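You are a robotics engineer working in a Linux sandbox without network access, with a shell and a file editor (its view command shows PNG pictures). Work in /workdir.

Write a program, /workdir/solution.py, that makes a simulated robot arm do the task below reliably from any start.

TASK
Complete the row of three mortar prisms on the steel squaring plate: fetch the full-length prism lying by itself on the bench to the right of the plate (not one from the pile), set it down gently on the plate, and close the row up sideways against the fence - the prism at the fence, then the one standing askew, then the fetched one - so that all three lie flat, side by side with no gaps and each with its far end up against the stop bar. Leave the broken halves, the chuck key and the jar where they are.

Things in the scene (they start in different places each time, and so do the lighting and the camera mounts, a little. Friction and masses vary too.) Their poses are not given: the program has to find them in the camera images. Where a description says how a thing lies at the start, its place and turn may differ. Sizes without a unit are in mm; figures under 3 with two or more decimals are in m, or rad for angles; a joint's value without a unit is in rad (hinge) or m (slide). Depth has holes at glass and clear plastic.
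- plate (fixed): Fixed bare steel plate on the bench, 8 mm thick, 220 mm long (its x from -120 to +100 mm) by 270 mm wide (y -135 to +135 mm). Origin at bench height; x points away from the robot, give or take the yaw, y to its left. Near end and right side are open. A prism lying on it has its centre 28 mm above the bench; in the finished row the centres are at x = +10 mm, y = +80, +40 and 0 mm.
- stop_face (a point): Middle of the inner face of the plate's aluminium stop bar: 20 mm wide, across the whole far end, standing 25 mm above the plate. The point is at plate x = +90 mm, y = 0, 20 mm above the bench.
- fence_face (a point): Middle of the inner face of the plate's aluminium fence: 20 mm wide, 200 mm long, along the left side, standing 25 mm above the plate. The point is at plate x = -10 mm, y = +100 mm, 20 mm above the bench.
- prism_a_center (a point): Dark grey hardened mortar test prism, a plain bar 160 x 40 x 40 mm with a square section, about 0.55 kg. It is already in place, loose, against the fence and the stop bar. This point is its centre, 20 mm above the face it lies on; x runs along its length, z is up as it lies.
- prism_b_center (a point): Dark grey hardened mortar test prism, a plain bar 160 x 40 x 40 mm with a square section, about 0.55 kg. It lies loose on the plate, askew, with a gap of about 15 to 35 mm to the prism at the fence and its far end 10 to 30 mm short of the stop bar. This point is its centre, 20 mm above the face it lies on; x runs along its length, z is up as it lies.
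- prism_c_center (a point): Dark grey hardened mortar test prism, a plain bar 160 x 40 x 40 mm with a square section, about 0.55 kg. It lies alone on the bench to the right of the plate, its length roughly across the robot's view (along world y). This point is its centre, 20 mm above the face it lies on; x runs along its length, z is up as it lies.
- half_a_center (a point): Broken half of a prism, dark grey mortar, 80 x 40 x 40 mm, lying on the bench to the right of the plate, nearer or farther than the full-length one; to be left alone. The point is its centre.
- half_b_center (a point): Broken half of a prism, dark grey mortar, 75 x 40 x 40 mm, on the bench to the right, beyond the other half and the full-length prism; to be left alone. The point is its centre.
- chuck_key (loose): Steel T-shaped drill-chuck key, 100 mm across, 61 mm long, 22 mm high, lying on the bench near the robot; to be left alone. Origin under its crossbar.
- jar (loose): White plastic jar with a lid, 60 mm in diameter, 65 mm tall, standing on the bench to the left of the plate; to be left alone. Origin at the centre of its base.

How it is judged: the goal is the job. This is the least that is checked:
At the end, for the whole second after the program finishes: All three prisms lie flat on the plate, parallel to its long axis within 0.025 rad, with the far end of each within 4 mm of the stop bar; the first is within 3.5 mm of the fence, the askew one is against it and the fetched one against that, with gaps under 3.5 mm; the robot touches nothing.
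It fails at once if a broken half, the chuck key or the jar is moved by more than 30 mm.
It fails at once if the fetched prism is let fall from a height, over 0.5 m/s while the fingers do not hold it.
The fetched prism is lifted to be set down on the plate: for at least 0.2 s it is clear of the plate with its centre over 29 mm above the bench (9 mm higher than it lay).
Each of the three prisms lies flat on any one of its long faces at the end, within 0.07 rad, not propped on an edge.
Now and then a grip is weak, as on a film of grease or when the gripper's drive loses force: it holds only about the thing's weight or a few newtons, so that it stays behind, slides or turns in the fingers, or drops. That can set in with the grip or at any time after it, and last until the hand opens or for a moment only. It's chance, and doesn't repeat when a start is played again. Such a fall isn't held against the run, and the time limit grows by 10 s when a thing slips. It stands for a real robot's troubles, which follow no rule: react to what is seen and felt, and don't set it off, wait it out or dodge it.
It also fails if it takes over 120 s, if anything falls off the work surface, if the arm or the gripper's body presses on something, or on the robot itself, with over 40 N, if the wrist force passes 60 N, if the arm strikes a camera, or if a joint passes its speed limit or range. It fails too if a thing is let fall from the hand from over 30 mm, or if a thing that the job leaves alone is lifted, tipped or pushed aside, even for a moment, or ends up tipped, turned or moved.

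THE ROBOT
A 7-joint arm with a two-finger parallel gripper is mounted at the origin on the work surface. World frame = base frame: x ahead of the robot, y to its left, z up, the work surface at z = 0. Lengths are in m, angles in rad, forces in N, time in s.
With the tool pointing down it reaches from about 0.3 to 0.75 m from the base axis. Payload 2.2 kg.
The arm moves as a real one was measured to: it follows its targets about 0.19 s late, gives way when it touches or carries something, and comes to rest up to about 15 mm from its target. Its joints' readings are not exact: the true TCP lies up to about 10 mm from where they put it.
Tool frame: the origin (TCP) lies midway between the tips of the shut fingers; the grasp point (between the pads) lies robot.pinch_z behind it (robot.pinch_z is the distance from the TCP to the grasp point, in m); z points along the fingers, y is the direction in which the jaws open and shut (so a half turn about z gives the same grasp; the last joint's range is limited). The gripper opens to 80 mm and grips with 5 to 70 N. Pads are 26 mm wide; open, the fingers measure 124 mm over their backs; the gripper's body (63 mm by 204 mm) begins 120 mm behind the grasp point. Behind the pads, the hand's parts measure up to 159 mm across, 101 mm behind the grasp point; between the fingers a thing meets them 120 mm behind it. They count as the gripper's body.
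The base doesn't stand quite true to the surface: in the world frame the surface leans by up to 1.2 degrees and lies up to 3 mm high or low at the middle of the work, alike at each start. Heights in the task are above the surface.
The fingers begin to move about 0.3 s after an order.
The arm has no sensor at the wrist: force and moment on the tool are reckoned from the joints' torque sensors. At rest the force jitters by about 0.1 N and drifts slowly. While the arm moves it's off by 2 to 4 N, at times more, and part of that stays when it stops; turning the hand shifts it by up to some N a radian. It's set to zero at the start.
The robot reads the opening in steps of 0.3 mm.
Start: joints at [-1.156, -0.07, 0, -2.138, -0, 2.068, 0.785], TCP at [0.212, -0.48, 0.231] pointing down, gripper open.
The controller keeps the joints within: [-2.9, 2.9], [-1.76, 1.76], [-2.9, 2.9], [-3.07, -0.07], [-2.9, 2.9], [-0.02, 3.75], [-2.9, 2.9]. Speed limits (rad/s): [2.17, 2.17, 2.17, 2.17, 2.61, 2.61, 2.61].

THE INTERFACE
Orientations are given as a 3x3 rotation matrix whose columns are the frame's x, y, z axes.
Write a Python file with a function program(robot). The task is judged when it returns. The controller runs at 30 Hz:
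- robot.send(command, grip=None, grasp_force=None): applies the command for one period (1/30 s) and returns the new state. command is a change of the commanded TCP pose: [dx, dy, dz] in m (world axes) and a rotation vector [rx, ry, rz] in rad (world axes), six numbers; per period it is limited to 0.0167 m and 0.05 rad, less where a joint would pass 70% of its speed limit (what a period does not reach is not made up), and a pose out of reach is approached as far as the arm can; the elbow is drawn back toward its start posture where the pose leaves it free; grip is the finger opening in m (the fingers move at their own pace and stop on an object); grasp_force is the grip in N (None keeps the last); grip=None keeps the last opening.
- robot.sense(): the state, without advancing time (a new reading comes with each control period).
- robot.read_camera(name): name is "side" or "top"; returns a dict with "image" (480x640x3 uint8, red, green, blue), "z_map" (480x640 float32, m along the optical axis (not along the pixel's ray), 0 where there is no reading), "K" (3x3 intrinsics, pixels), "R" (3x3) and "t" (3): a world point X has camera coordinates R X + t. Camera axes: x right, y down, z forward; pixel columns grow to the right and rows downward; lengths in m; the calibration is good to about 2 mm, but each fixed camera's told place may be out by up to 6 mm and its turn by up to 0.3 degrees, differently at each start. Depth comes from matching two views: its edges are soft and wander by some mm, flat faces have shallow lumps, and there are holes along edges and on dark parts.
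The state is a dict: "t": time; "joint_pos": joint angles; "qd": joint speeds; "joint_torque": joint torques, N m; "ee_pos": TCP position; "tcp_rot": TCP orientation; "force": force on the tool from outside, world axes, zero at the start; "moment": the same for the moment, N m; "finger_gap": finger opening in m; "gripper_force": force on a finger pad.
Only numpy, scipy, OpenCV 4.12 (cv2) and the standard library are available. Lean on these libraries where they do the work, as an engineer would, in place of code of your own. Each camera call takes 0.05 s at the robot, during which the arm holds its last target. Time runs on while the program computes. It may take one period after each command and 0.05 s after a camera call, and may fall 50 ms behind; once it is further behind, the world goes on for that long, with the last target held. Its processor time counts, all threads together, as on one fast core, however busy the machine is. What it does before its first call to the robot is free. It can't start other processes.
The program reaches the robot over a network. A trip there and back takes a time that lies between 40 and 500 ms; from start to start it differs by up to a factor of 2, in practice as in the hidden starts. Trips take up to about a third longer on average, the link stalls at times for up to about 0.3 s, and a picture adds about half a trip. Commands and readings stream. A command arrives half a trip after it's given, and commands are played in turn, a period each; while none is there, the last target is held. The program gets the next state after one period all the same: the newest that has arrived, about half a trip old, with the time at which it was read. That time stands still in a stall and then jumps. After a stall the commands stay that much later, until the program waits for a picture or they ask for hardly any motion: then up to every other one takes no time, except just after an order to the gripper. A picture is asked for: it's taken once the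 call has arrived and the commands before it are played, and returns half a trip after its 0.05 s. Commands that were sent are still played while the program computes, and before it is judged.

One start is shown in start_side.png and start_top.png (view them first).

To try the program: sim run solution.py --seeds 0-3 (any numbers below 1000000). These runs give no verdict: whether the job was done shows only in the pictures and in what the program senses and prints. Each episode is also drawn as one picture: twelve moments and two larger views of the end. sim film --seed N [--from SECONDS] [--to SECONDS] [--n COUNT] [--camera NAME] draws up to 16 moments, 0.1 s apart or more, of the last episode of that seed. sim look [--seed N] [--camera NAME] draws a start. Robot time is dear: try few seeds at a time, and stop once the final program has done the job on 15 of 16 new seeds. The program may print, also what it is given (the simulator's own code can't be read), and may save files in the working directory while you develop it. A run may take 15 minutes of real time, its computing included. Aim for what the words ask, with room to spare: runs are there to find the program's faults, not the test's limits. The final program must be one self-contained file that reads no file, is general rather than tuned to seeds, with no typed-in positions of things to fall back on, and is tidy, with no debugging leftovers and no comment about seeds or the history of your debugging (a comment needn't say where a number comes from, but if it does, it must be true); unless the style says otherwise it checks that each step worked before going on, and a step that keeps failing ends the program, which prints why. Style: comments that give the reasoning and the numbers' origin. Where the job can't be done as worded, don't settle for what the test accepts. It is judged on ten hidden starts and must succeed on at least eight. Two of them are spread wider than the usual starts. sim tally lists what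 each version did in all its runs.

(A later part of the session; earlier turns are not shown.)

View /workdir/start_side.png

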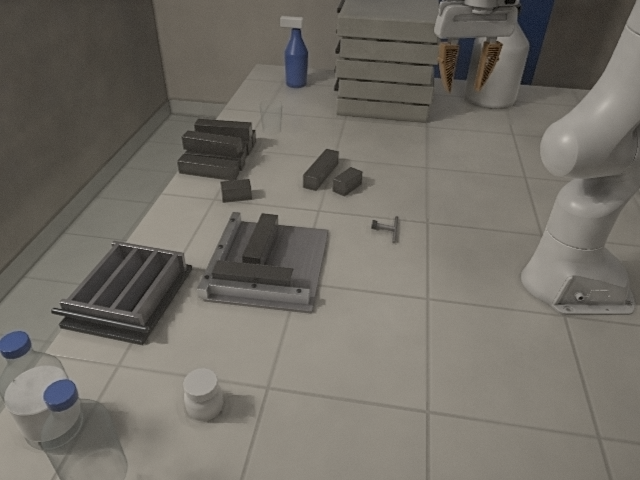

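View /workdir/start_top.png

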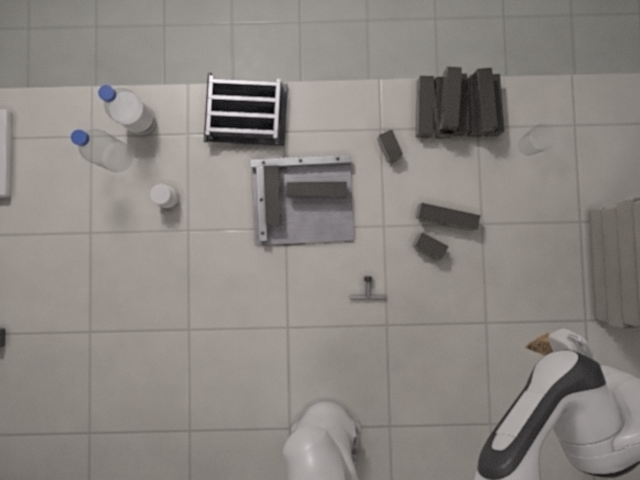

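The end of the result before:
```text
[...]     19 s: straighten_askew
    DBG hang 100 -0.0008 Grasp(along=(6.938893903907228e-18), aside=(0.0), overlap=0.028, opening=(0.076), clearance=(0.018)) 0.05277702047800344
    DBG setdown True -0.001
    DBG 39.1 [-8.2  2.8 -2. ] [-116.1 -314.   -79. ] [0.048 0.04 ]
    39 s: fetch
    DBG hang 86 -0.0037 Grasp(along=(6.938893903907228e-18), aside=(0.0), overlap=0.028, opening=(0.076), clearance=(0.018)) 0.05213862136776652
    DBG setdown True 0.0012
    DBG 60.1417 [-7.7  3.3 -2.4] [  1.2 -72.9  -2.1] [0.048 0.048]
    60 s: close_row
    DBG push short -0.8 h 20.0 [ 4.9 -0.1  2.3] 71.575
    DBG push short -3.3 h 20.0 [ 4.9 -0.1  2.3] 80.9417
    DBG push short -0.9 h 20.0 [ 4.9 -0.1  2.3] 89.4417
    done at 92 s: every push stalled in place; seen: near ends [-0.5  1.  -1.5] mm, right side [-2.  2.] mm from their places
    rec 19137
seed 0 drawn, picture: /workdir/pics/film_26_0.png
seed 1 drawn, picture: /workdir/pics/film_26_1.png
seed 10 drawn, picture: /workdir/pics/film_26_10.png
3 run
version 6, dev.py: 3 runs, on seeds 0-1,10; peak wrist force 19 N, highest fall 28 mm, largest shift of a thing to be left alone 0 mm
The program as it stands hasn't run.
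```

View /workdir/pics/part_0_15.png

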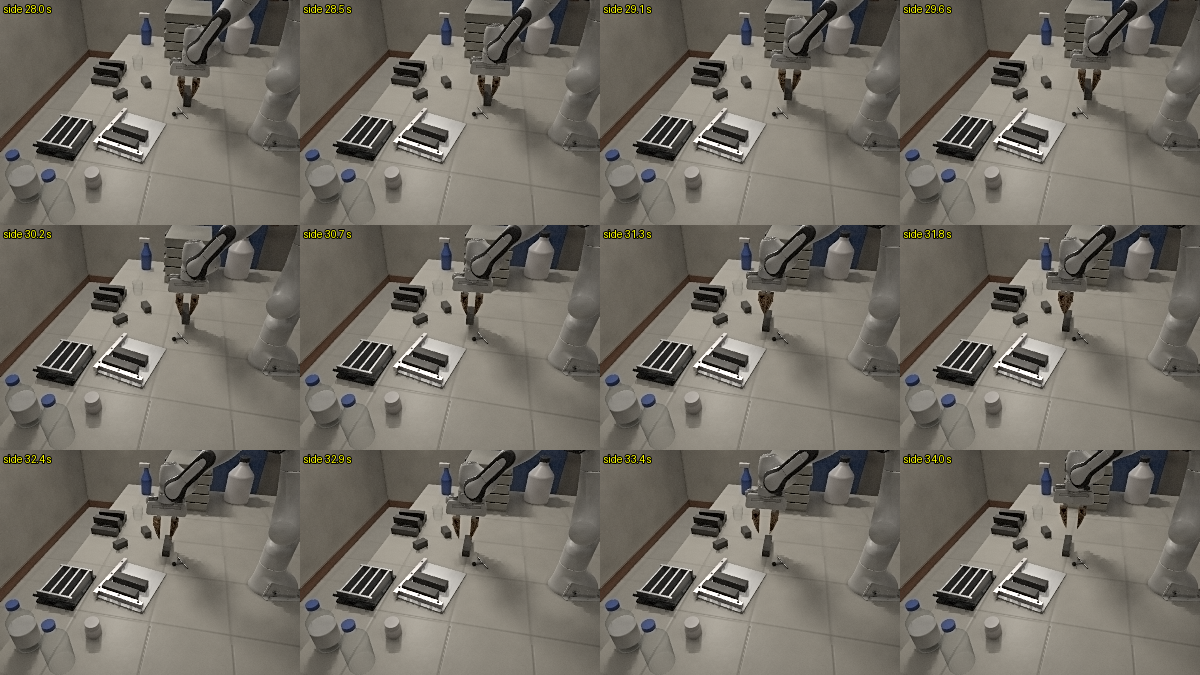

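```bash
cd /workdir; sed -i '/print("DBG/d' solution.py; awk 'length>122{print FILENAME": "FNR": "length}' solution.py; python3 -m pyflakes solution.py 2>/dev/null; sed -n 1,60p solution.py; sed -n '/-- planning/,$p' solution.py | head -230
```

```bash
cd /workdir; sed -n '/-- the job/,$p' solution.py
```

```text
solution.py: 257: 123
solution.py: 297: 123
solution.py: 749: 123
solution.py: 757: 125
solution.py: 808: 125
solution.py:698:9: local variable 'touched' is assigned to but never used
"""Complete the row of three mortar prisms on the squaring plate.

The top camera's depth gives the plate and the prisms to about 2 mm. The side camera finds the fingers, which
takes out the errors of the joint readings and of the top camera's place (together over 10 mm at times). The last
millimetres come from touch: the row is pushed until it stalls against the fence and the stop bar.

Steps, with a fresh look after each: straighten the askew prism if it is too crooked or in the way, fetch the lone
prism and set it down beside it, close the row.
"""
from collections import Counter, deque, namedtuple

import cv2
import numpy as np
from scipy import ndimage
from scipy.optimize import least_squares
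from scipy.spatial import ConvexHull

cv2.setNumThreads(1)        # all threads' time counts, so more of them gain nothing

# Sizes from the task description (m). Poses in the plane are (x, y, yaw).
LENGTH, WIDTH = 0.160, 0.040            # a prism; it is as high as it is wide
PLATE_TOP, BAR_TOP = 0.008, 0.033
STOP_X, FENCE_Y = 0.090, 0.100          # inner faces, plate frame
PLATE_BOX = (-0.120, 0.100, -0.135, 0.135)      # x from, x to, y from, y to
STOP_BOX = (STOP_X, STOP_X + 0.020, -0.135, 0.135)
FENCE_BOX = (-0.110, STOP_X, FENCE_Y, FENCE_Y + 0.020)
PRISM_BOX = (-LENGTH / 2, LENGTH / 2, -WIDTH / 2, WIDTH / 2)
ROW_X, ROW_Y = 0.010, (0.080, 0.040, 0.0)       # centres in the finished row

# A finger is a wedge with flat sides. Its thickness against the height above its tip was measured in the
# side camera's pictures; it agrees with the given 124 mm over the backs and 159 mm at the root.
FINGER_RISE = np.array([0.0, 0.020, 0.043, 0.083, 0.123])
FINGER_THICK = np.array([0.002, 0.012, 0.022, 0.038, 0.040])
FINGER_HALF_WIDTH, FULL_OPEN = 0.013, 0.080

# The height map covers the arm's reach in front of it, at about one cell per pixel of the top camera.
CELL = 0.0025
MAP_X, MAP_Y = np.arange(0.20, 0.85, CELL), np.arange(-0.60, 0.50, CELL)
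MAP_XY = np.stack(np.meshgrid(MAP_X, MAP_Y, indexing="ij"), -1)


RATE = 30                   # control periods per second
LAG = 0.5                   # from a command to its effect in the readings: the arm's 0.19 s and a network trip
TRAVEL_HEIGHT = 0.100       # fingertips over the bench between steps; the pile, the tallest thing near, is 80 mm
GRIP_FORCE = 50             # about ten times a prism's weight
RELEASE_OPENING = 0.056     # 8 mm each side of a prism
FINGER_ROOM = 0.035         # left beside a prism that is set down: those 8 mm, 16 mm of finger and 11 mm to spare
SET_DOWN_X = ROW_X - 0.016  # short of the stop bar by more than the arm can be off
PUSH_RUN_UP = 0.012         # the fingers come down this far from what they are to push
PUSH_SPEED = 0.040          # in one LAG the target runs on 20 mm, which adds about 10 N
EDGE_NOISE = 0.004          # an edge in the top camera's depth was seen to wander this far
MAX_TRIES = 4

Prism = namedtuple("Prism", "pose top")
Grasp = namedtuple("Grasp", "along aside overlap opening clearance")


class Failure(Exception):
    """The job cannot go on; the text says why."""

# ------------------------------------------------------------------------------------------------ planning

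def obstacles(heights, plate, prism=None):
    """Height map of what stands on the bench or the plate (zero elsewhere), leaving out the given prism."""
    smooth = cv2.blur(heights, (3, 3))
    floor = PLATE_TOP * (outside(PLATE_BOX, to_local(plate, MAP_XY)) < 0.006)
    stands = smooth > floor + 0.007             # clear of the lumps in the depth image
    stands &= ~ndimage.binary_dilation(heights > 0.150, iterations=6)       # that is the parked arm
    if prism is not None:
        stands &= outside(PRISM_BOX, to_local(prism, MAP_XY)) > 0.008       # with its blurred rim
    return np.where(stands, heights, 0)


def plan_grasp(prism, top, things):
    """Choose where to take a prism so that each finger comes down midway between it and any neighbour."""
    xy, height = to_local(prism, MAP_XY[things > 0]), things[things > 0]
    options = []
    for overlap in (0.028, 0.021, 0.012):       # the wedge is thinner near its tip; 12 mm stays above the bars
        rise = height - (top - overlap)
        room = np.abs(xy[:, 1]) - WIDTH / 2 - np.interp(rise, FINGER_RISE, FINGER_THICK)
        for along in np.arange(-0.030, 0.031, 0.010):
            beside = (np.abs(xy[:, 0] - along) < FINGER_HALF_WIDTH + 0.008) & (rise > -0.003)
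            left, right = (room[beside & (s * xy[:, 1] > 0)].min(initial=0.036) / 2 for s in (1, -1))
            # Clearance counts up to 10 mm. A deep grip over the centre of mass is least apt to slip or turn.
            merit = min(left, right, 0.010) - 0.12 * abs(along) - 18 * (0.028 - overlap) ** 2
            options.append((merit, Grasp(along, (left - right) / 2, overlap, WIDTH + left + right, min(left, right))))
    return max(options)[1]


def plan_carry(start, goal, things, spared):
    """Two straight legs for a held prism that keep it away from things, so that a drop would hit nothing.

    Returns the pose between the legs and the height of the tallest spared thing within 25 mm of the swept area.
    """
    clear = (ndimage.distance_transform_edt(things == 0) - ndimage.distance_transform_edt(things > 0)) * CELL
    span = np.arange(-0.20, 0.201, 0.025)
    dx, dy, share = (g.ravel() for g in np.meshgrid(span, span, np.linspace(0, 1, 5)))
    vias = np.c_[(start[:2] + goal[:2]) / 2 + np.c_[dx, dy], start[2] + share * (goal[2] - start[2])]
    vias = vias[np.abs(np.hypot(*vias[:, :2].T) - 0.52) < 0.19]             # well within the arm's reach
    u = np.linspace(0, 1, 12)[None, :, None]
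    paths = np.concatenate([start + u * (vias[:, None] - start), vias[:, None] + u * (goal - vias[:, None])], 1)
    # The prism is taken as a row of discs of 24 mm radius, which just about covers its corners.
    heading = np.stack([np.cos(paths[..., 2]), np.sin(paths[..., 2])], -1)
    discs = paths[..., None, :2] + np.linspace(-0.068, 0.068, 7)[:, None] * heading[..., None, :]
    cells = np.moveaxis((discs - MAP_XY[0, 0]) / CELL, -1, 0)
    gap = ndimage.map_coordinates(clear, cells, order=1, mode="nearest").min(-1) - 0.024
    stride = np.linalg.norm(np.diff(paths, axis=1) * (1, 1, LENGTH / 2), axis=-1)
    # Each 12 mm closer to a thing makes a stretch of the way e times dearer.
    best = (stride * (1 + 20 * np.exp(-gap[:, 1:] / 0.012))).sum(1).argmin()
    near = cv2.dilate(spared, cv2.getStructuringElement(cv2.MORPH_ELLIPSE, (39, 39)))      # 24 + 25 mm
    return vias[best], float(ndimage.map_coordinates(near, cells[:, best], order=0, mode="nearest").max())


def right_edge(local):
    """Plate y of a prism's rightmost corner."""
    return to_world(local, corners(PRISM_BOX))[:, 1].min()


def squarable(local):
    """On the plate and straight enough for a sideways push to square it rather than wedge it."""
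    return abs(local[2]) < np.radians(15) and local[0] > -0.060 and right_edge(local) > PLATE_BOX[2] + 0.010


def row_faults(view, plate):
    """How far each near end stands off from its place in a closed row, and the right side at both its ends."""
    reach = np.arange(-0.020, 0.060, 0.0005)

    def edge(point, outward):
        lane = np.linspace(-0.012, 0.012, 9)[:, None, None] * np.flip(outward)
        uv = view.pixels(to_world(plate, point + lane + reach[:, None] * outward), PLATE_TOP + WIDTH)
        where = (uv[..., 1], uv[..., 0])
        known = ndimage.map_coordinates(view.valid.astype(float), where, order=1).sum(0)
        profile = ndimage.map_coordinates(view.height, where, order=1).sum(0) / np.maximum(known, 1e-6)
        # The soft edge of a prism passes its true place a little above half height.
        return reach[np.nonzero(profile > PLATE_TOP + 0.6 * WIDTH)[0].max(initial=0)]

    ends = [edge(np.array([STOP_X - LENGTH, y]), np.array([-1, 0])) for y in ROW_Y]
    side = [edge(np.array([ROW_X + x, FENCE_Y - 3 * WIDTH]), np.array([0, -1])) for x in (-0.050, 0.050)]
    return np.array(ends), np.array(side)


# ------------------------------------------------------------------------------------------------- the arm

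class Arm:
    """Moves the downward-pointing hand; poses are (x, y, z, yaw) as the joints read them."""

    def __init__(self, robot):
        self.robot = robot
        self.recent = deque([robot.sense()], maxlen=10)
        self.target = np.r_[self.state["ee_pos"], 0.0]
        self.target[3] = self.pose[3]
        self.home = self.target.copy()

    @property
    def state(self):
        return self.recent[-1]

    @property
    def pose(self):
        rot = self.state["tcp_rot"]
        off = (np.arctan2(rot[1, 0], rot[0, 0]) - self.target[3] + np.pi) % (2 * np.pi) - np.pi
        return np.r_[self.state["ee_pos"], self.target[3] + off]

    @property
    def force(self):
        """Averaged over 0.2 s: it jitters by a newton or two while the arm moves."""
        return np.mean([s["force"] for s in list(self.recent)[-6:]], axis=0)

    @property
    def velocity(self):
        """Over the last third of a second; None while the link stalls, when no change in the readings means nothing."""
        old, new = self.recent[0], self.state
        span = new["t"] - old["t"]
        return (new["ee_pos"] - old["ee_pos"]) / span if span > 0.2 else None

    def tick(self, step=(0, 0, 0, 0), **grip):
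        self.target = self.target + step
        self.recent.append(self.robot.send([step[0], step[1], step[2], 0, 0, step[3]], **grip))

    def wait(self, done, least=0.0, most=3.0):
        start = self.state["t"]
        while self.state["t"] - start < most:
            self.tick()
            if self.state["t"] - start >= least and done():
                return True
        return False

    def rest(self):
        self.wait(lambda: self.velocity is not None and np.linalg.norm(self.velocity) < 0.015
                  and abs(self.state["qd"][6]) < 0.05, least=LAG)

    def set_fingers(self, opening):
        """Open or shut the empty fingers, and wait until they are there."""
        self.tick(grip=opening)
        if not self.wait(lambda: abs(self.state["finger_gap"] - opening) < 0.003):
            raise Retry("the fingers did not reach their opening")

    @staticmethod
    def wrist(x, y, yaw):
        """The last joint's angle for a pose: 0.785 when the hand's x axis points away from the base, as at the start."""
        return 0.785 + np.arctan2(y, x) - yaw

    def nearest_yaw(self, *poses):
        """Half turns to add to some (x, y, yaw) poses so that the last joint can do them all, turning least."""
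        turns = [k * np.pi for k in range(-2, 3)]
        return min(turns, key=lambda k: abs(poses[0][2] + k - self.target[3])
                   + 100 * max(0, max(abs(self.wrist(x, y, yaw + k)) for x, y, yaw in poses) - 2.45))

    def glide(self, goal, speed=0.30, stop=lambda: False):
        """Smooth straight move of the target at a mean speed; False if stop() cut it short."""
        way = goal - self.target
        wrist = self.wrist(*goal[[0, 1, 3]]) - self.wrist(*self.target[[0, 1, 3]])
        # The peak rate is 1.57 times the mean; these means keep it below the controller's caps.
        seconds = max(np.linalg.norm(way[:3]) / speed, abs(way[3]) / 0.9, abs(wrist) / 1.05, 0.4)
        for share in np.diff(0.5 - 0.5 * np.cos(np.linspace(0, np.pi, int(seconds * RATE) + 2))):
            self.tick(way * share)
            if stop():
                return False
        return True

    @staticmethod
    def steer(error):
        """One period's correction of the target, against the joint friction that leaves the arm up to 15 mm off.

        The error is taken out at 1/s, slowly enough for the lag, but at no less than 6 mm/s to get through the
        friction's dead band. Errors under 1.5 mm (0.3 degrees) are left alone.
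        """
        size = np.abs(error) / (1, 1, 1, 3.5)
        return np.where(size > 0.0015, np.sign(error) * np.clip(size, 0.006, 0.020) * (1, 1, 1, 3.5), 0) / RATE

    def vertical(self, goal, speed, sideways=0.004, touch=6.0, sag=0.0, stop=lambda: False):
        """Go up or down to a pose, steering onto its vertical line; True if something was touched on the way down.

        touch is the rise in force that counts as contact; the default is clear of the 2 to 4 N error in motion.
        """
        before, left, idle = self.force[2], goal[2] + sag - self.pose[2], 0.0
        down = left < 0
        while idle < 3.0 and not stop():
            error = goal - self.pose
            if down and self.force[2] - before > touch:
                return True
            if left == 0 and (-error[2] if down else error[2]) < 0.003 and np.hypot(*error[:2]) < sideways:
                break
            step = self.steer(error)
            if idle < LAG:                      # until the arm has caught up, the error in height is only lag
                step[2] = np.clip(left, -speed / RATE, speed / RATE)
                left -= step[2]
            idle += (left == 0) / RATE
            self.tick(step)
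        return False

    def push(self, line, direction, length):
        """Push along a level line until the hand stalls; returns the pose there, or None if it never did."""
        direction = np.r_[direction, 0, 0]
        before, stalled = self.force, None
        # The arm yields about 2 mm per newton, so the target has to run some 50 mm past the contact.
        for _ in range(int((length + 0.060) / PUSH_SPEED * RATE)):
            error = line - self.pose
            self.tick(direction * PUSH_SPEED / RATE + self.steer(error - (error @ direction) * direction))
            load, velocity = (before - self.force) @ direction[:3], self.velocity
            # Sliding the prisms takes a few newtons; 10 N with the hand at rest is the fence or the stop bar.
            if load > 22 or (load > 10 and velocity is not None and velocity @ direction[:3] < 0.006):
                self.wait(lambda: True, least=0.3)
                stalled = self.pose
                break
        # Back straight off along the line, so that the fingers do not rub the prisms on their way up.
        self.glide(self.target + ((self.pose - self.target) @ direction - 0.022) * direction, speed=0.08)
        return stalled


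# ------------------------------------------------------------------------------------------------- the job

class Job:
    """Look, do the next thing that the scene still needs, and look again.

    Places are (x, y, height over the bench, yaw) as the top camera sees them; shift takes them to joint readings.
    """

    def __init__(self, robot):
        self.robot, self.arm = robot, Arm(robot)
        self.shift = np.zeros(3)
        self.time_limit = 120.0
        self.top = View(robot.read_camera("top"))
        self.side = View(robot.read_camera("side"))
        self.side_to_top = register(self.top, self.side)
        self.heights = self.top.height_map()
        self.plate = find_plate(self.top, self.heights)
        self.sort_prisms()

    def retake_top(self):
```

```text
# ------------------------------------------------------------------------------------------------- the job

class Job:
    """Look, do the next thing that the scene still needs, and look again.

    Places are (x, y, height over the bench, yaw) as the top camera sees them; shift takes them to joint readings.
    """

    def __init__(self, robot):
        self.robot, self.arm = robot, Arm(robot)
        self.shift = np.zeros(3)
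        self.time_limit = 120.0
        self.top = View(robot.read_camera("top"))
        self.side = View(robot.read_camera("side"))
        self.side_to_top = register(self.top, self.side)
        self.heights = self.top.height_map()
        self.plate = find_plate(self.top, self.heights)
        self.sort_prisms()

    def retake_top(self):
        self.top = View(self.robot.read_camera("top"), self.top.bench)
        self.heights = self.top.height_map()

    def sort_prisms(self):
        """Find the two loose prisms. The fetched one comes from the right, so the askew one is that nearer the first."""
        for _ in range(MAX_TRIES):
            found = find_prisms(self.top, self.heights, self.plate)
            if len(found) == 2:
                self.askew, self.fetched = sorted(
                    found, key=lambda p: np.hypot(*(to_local(self.plate, p.pose[:2]) - (ROW_X, ROW_Y[0]))))
                return
            self.retake_top()
        raise Failure(f"only {len(found)} of the two loose prisms could be seen")

    def look(self):
        """Take the arm back to where it started, out of the top camera's way, and find the prisms again."""
        self.rise()
        home = self.arm.home.copy()
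        home[3] = np.clip(self.arm.target[3], home[3] - 1.2, home[3] + 2.6)       # keeps the last joint within 2 rad
        self.arm.glide(home)
        self.retake_top()
        self.sort_prisms()

    def place(self, pose, height):
        return np.r_[np.r_[pose[:2], self.top.bench_z(pose[:2]) + height] + self.shift, pose[2]]

    def hand_height(self):
        tip = self.arm.pose[:3] - self.shift
        return tip[2] - self.top.bench_z(tip[:2])

    def rise(self):
        up = self.arm.target.copy()
        up[2] = self.place(up[[0, 1, 3]], TRAVEL_HEIGHT)[2]
        if up[2] > self.arm.target[2] + 0.010:
            self.arm.glide(up, speed=0.15)

    def side_view(self):
        view = View(self.robot.read_camera("side"), self.side.bench)
        self.arm.tick()
        return view

    def calibrate(self):
        """Find the fingers in the side view, to cancel the errors of both the joint readings and the top camera."""
        view = self.side_view()
        seen = see_fingers(view, self.arm.state)
        if seen is None:
            print("fingers not made out in the side view: keeping the last hand-eye correction")
            return
        xy = self.side_to_top @ np.r_[seen[:2], 1]
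        self.shift = self.arm.pose[:3] - np.r_[xy, seen[2] - view.bench_z(seen[:2]) + self.top.bench_z(xy)]

    def reach_in(self, pose, height, opening, sideways=0.004, calibrate=True):
        """Bring the fingertips down to a height, lining them up while they are still above the prisms."""
        self.rise()
        self.arm.tick(grip=opening)
        self.arm.glide(self.place(pose, TRAVEL_HEIGHT))
        self.arm.rest()
        self.arm.set_fingers(opening)
        if calibrate:
            self.calibrate()
        for level, speed in ((PLATE_TOP + WIDTH + 0.010, 0.05), (height, 0.04)):
            goal = self.place(pose, level)
            if self.arm.vertical(goal, speed, sideways):
                raise Retry("the fingers met something on their way down")
            if np.hypot(*(goal - self.arm.pose)[:2]) > sideways + 0.003:
                raise Retry("the hand would not line up")

    def spared_things(self):
        """Height map of what stands around the plate and is to be left alone."""
        local = to_local(self.plate, MAP_XY)
        away = (outside(PLATE_BOX, local) > 0.002) & (outside(STOP_BOX, local) > 0.008)
        for prism in (self.askew, self.fetched):
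            away &= outside(PRISM_BOX, to_local(prism.pose, MAP_XY)) > 0.008
        return obstacles(self.heights, self.plate) * away

    def lost(self):
        """The shut fingers have closed in on nothing."""
        return self.arm.state["finger_gap"] < WIDTH - 0.012

    def move_prism(self, prism, local_goal):
        """Pick a prism up and set it down at a pose on the plate."""
        arm, things = self.arm, obstacles(self.heights, self.plate, prism.pose)
        grasp = plan_grasp(*prism, things)
        if grasp.clearance < 0.002:
            raise Failure("there is no room for the fingers beside the prism")
        # Shutting the fingers centres the prism between them, which moves it away from a close neighbour.
        start, goal = compose(prism.pose, (0, grasp.aside, 0)), compose(self.plate, local_goal)
        goal[2] = start[2] + fold(goal[2] - start[2])
        via, tallest = plan_carry(start, goal, things, self.spared_things())
        half_turns = (0, 0, arm.nearest_yaw(start, via, goal))
        route = [compose(p, (grasp.along, 0, 0)) + half_turns for p in (start, via, goal)]
        tip = WIDTH - grasp.overlap             # fingertips over the prism's underside
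        # Carry low, but so that a prism sliding down in the fingers leaves them before it can catch on the
        # plate's edge, and above anything to be left alone that the way passes close to.
        height = max(max(PLATE_TOP, prism.top - WIDTH) + WIDTH + 0.005, tallest + 0.016 + tip)

        self.reach_in(route[0], prism.top - grasp.overlap, grasp.opening, np.clip(grasp.clearance / 3, 0.002, 0.004))
        arm.tick(grip=0.0, grasp_force=GRIP_FORCE)
        arm.wait(lambda: arm.state["gripper_force"] > 3 and arm.velocity is not None
                 and np.ptp([s["finger_gap"] for s in arm.recent]) < 0.001, least=0.7, most=2.0)
        try:
            if abs(arm.state["finger_gap"] - WIDTH) > 0.006:
                raise Retry("the fingers did not shut on the prism's sides")
            # Its weight and the joints' friction hold the arm some 12 mm under its target.
            arm.vertical(self.place(route[0], height), 0.06, sideways=0.010, sag=0.012, stop=self.lost)
            if self.lost() or not self.hangs_level(compose(route[0], (0, 0, -half_turns[2])), grasp):
                self.set_down(route[0], prism.top - grasp.overlap)
                raise Slip("the prism slipped as it was lifted")
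            if not self.carry(route, height):
                self.set_down(route[0], prism.top - grasp.overlap)
                raise Retry("the carried prism met something and was taken back")
            self.set_down(route[-1], PLATE_TOP + tip)
        finally:
            self.release()

    def carry(self, route, height):
        """Take the held prism along a route; if it meets something, bring it back to the start and return False."""
        arm = self.arm
        sag, before = (0, 0, arm.target[2] - arm.pose[2], 0), arm.force
        stops = [self.place(pose, height) + sag for pose in route]
        arrived = True
        for leg in range(1, len(stops)):
            arrived = arm.glide(stops[leg], 0.11, lambda: self.lost() or np.linalg.norm(arm.force - before) > 11)
            if not arrived:
                for back in stops[leg - 1::-1]:
                    arm.glide(back, 0.11, self.lost)
                break
        arm.rest()
        return arrived

    def hangs_level(self, hand, grasp):
        """Whether the side camera sees the top of the lifted prism at the height where a firm grip holds it.

        Sliding and turning both show at its ends. The one towards the camera is used: the other is behind the fingers.
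        """
        view = self.side_view()
        own = to_local(hand, view.cloud[..., :2] @ self.side_to_top[:, :2].T + self.side_to_top[:, 2])
        end = np.copysign(0.060, to_local(hand, view.eye[:2])[0]) - grasp.along
        above = view.height - (self.hand_height() + grasp.overlap)
        on_it = view.valid & (np.abs(own - (end, 0)) < (0.012, 0.016)).all(-1) & (np.abs(above) < 0.050)
        return on_it.sum() > 10 and abs(np.percentile(above[on_it], 65)) < 0.012

    def set_down(self, pose, height):
        """Lower the held prism until its weight is felt to leave the hand, expected with the fingertips at a height."""
        arm, touch = self.arm, 8.0              # its 5.4 N of weight and a light press
        # The second aim is low enough for the yielding arm to build up that force.
        touched = (arm.vertical(self.place(pose, height + 0.018), 0.05, 0.006, touch, stop=self.lost)
                   or arm.vertical(self.place(pose, height - 0.016), 0.025, 0.006, touch, stop=self.lost))
        if self.lost():
            raise Slip("the prism slipped from the fingers")
        if self.hand_height() > height + 0.006:
            # Early contact: it has slid or turned in the fingers and may stand on one end. Let go there it would
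            # fall flat; pressed on in the lightest grip it settles.
            arm.tick(grip=0.0, grasp_force=5)
            arm.wait(lambda: True, least=0.6)
            arm.vertical(self.place(pose, height + 0.002), 0.02, 0.010, touch=10)

    def release(self):
        """Open the fingers a little and draw them straight up past the prism and its neighbours."""
        arm = self.arm
        opening = np.clip(arm.state["finger_gap"] + 0.010, RELEASE_OPENING, FULL_OPEN)
        arm.tick(grip=opening, grasp_force=GRIP_FORCE)
        # The downward load comes off while the fingers start to move, or the tips would jump onto the plate.
        arm.glide(np.r_[arm.target[:2], max(arm.pose[2], arm.target[2]), arm.target[3]])
        arm.set_fingers(opening)
        arm.vertical(arm.pose + (0, 0, 0.030, 0), 0.08, sideways=0.020, sag=0.010)

    def push(self, start, end, opening, calibrate):
        """Push with the flat sides of both fingers, from one plate point until they stall at the other."""
        start, end = to_world(self.plate, start), to_world(self.plate, end)
        length = np.linalg.norm(end - start)
        direction = (end - start) / length
        ahead = np.r_[start, np.arctan2(direction[1], direction[0])]
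        pose = ahead + (0, 0, self.arm.nearest_yaw(ahead))
        # Low, so that the prisms slide and don't roll, but above a low thing such as the key by the plate's edge.
        swept = (-0.018, length, -opening / 2 - 0.018, opening / 2 + 0.018)
        under = self.spared_things()[outside(swept, to_local(ahead, MAP_XY)) < 0]
        height = max(PLATE_TOP + 0.012, under.max() + 0.008)
        if height > PLATE_TOP + WIDTH - 0.010:
            raise Failure("something stands where the fingers have to come down to push")
        self.reach_in(pose, height, opening, calibrate=calibrate)
        line = self.place(pose, height)
        line[2] = self.place(np.r_[(start + end) / 2, 0], height)[2]
        stalled = self.arm.push(line, direction, length)
        if stalled is None:
            raise Retry("a push met no resistance")
        short = length - (stalled - line)[:2] @ direction
        if abs(short) > 0.010:                  # far more than the 3 mm that the hand-eye correction leaves
            raise Retry(f"a push stalled {short * 1000:.0f} mm before its end")

    def push_sideways(self, x, edge, count, calibrate=True):
        """Close a row of count prisms against the fence. The open fingers touch at two points, which squares it."""
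        self.push((x, edge - FINGER_HALF_WIDTH - PUSH_RUN_UP), (x, FENCE_Y - count * WIDTH - FINGER_HALF_WIDTH),
                  FULL_OPEN, calibrate)

    def push_to_stop(self, y, edge):
        """Push two neighbouring prisms, which meet at plate y, up to the stop bar with one finger behind each."""
        # 24 mm apart the fingers meet the ends' middles. The side camera sees them edge-on here, which measures less well.
        self.push((edge - FINGER_HALF_WIDTH - PUSH_RUN_UP, y), (STOP_X - LENGTH - FINGER_HALF_WIDTH, y),
                  0.024, calibrate=False)

    def straighten_askew(self):
        local = relative(self.plate, self.askew.pose)
        grasp = plan_grasp(*self.askew, obstacles(self.heights, self.plate, self.askew.pose))
        # Pushing needs no grip, so it is used when it will do, or when a finger would hardly fit beside the first prism.
        if (squarable(local) and right_edge(local) > -0.100) or (grasp.clearance < 0.006 and abs(local[2]) < np.radians(35)):
            self.push_sideways(local[0], right_edge(local), 2)
        else:
            self.move_prism(self.askew, (SET_DOWN_X, ROW_Y[1] - FINGER_ROOM, 0))

    def fetch(self):
        edge = right_edge(relative(self.plate, self.askew.pose))
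        self.move_prism(self.fetched, (SET_DOWN_X, edge - FINGER_ROOM - WIDTH / 2, 0))

    def close_row(self):
        """Sideways, then up to the stop bar, then sideways again, since sliding endwise can open the row a little."""
        askew, fetched = (relative(self.plate, p.pose) for p in (self.askew, self.fetched))
        self.push_sideways(np.clip(fetched[0], -0.030, ROW_X), right_edge(fetched), 3)
        # Squaring may have moved the near ends back by a few millimetres.
        edge = min(askew[0], fetched[0]) - LENGTH / 2 - 0.005
        self.push_to_stop((ROW_Y[1] + ROW_Y[2]) / 2, edge)
        if row_faults(self.top, self.plate)[0][0] > EDGE_NOISE:     # the first prism was dragged back
            self.push_to_stop((ROW_Y[0] + ROW_Y[1]) / 2, edge)
        self.push_sideways(ROW_X, FENCE_Y - 3 * WIDTH - 0.003, 3, calibrate=False)

    def next_step(self):
        askew, fetched = (relative(self.plate, p.pose) for p in (self.askew, self.fetched))
        if squarable(askew) and squarable(fetched) and max(self.askew.top, self.fetched.top) < PLATE_TOP + WIDTH + 0.005:
            return self.close_row
        # The fetched prism and the fingers behind it need the plate's right-hand 105 mm.
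        if not squarable(askew) or right_edge(askew) < -0.030:
            return self.straighten_askew
        return self.fetch

    def run(self):
        tries = Counter()
        while True:
            step = self.next_step()
            name = step.__name__
            if tries[name] == MAX_TRIES:
                raise Failure(f"{name} did not work in {MAX_TRIES} tries")
            # Closing the row takes about 30 s; going over it again is only begun with time to spare.
            if self.arm.state["t"] > self.time_limit - (38 if tries["close_row"] else 28):
                raise Failure(f"too little time is left for {name}")
            tries[name] += 1
            print(f"{self.arm.state['t']:.0f} s: {name}")
            try:
                step()
            except Retry as trouble:
                print(f"{name}: {trouble}")
                self.time_limit += 10 * isinstance(trouble, Slip)
                self.look()
                continue
            self.look()
            if step == self.close_row:
                ends, side = row_faults(self.top, self.plate)
                seen = f"near ends {np.round(ends * 1000, 1)} mm, right side {np.round(side * 1000, 1)} mm from their places"
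                # The stalled pushes are the fine proof; the picture only has to show that nothing is clearly amiss.
                if max(ends.max(), side.max()) < EDGE_NOISE + 0.002:
                    print(f"done at {self.arm.state['t']:.0f} s: every push stalled in place; seen: {seen}")
                    return
                print(f"the row does not look closed: {seen}")


def program(robot):
    try:
        Job(robot).run()
    except Failure as reason:
        print(f"stopped: {reason}")
```

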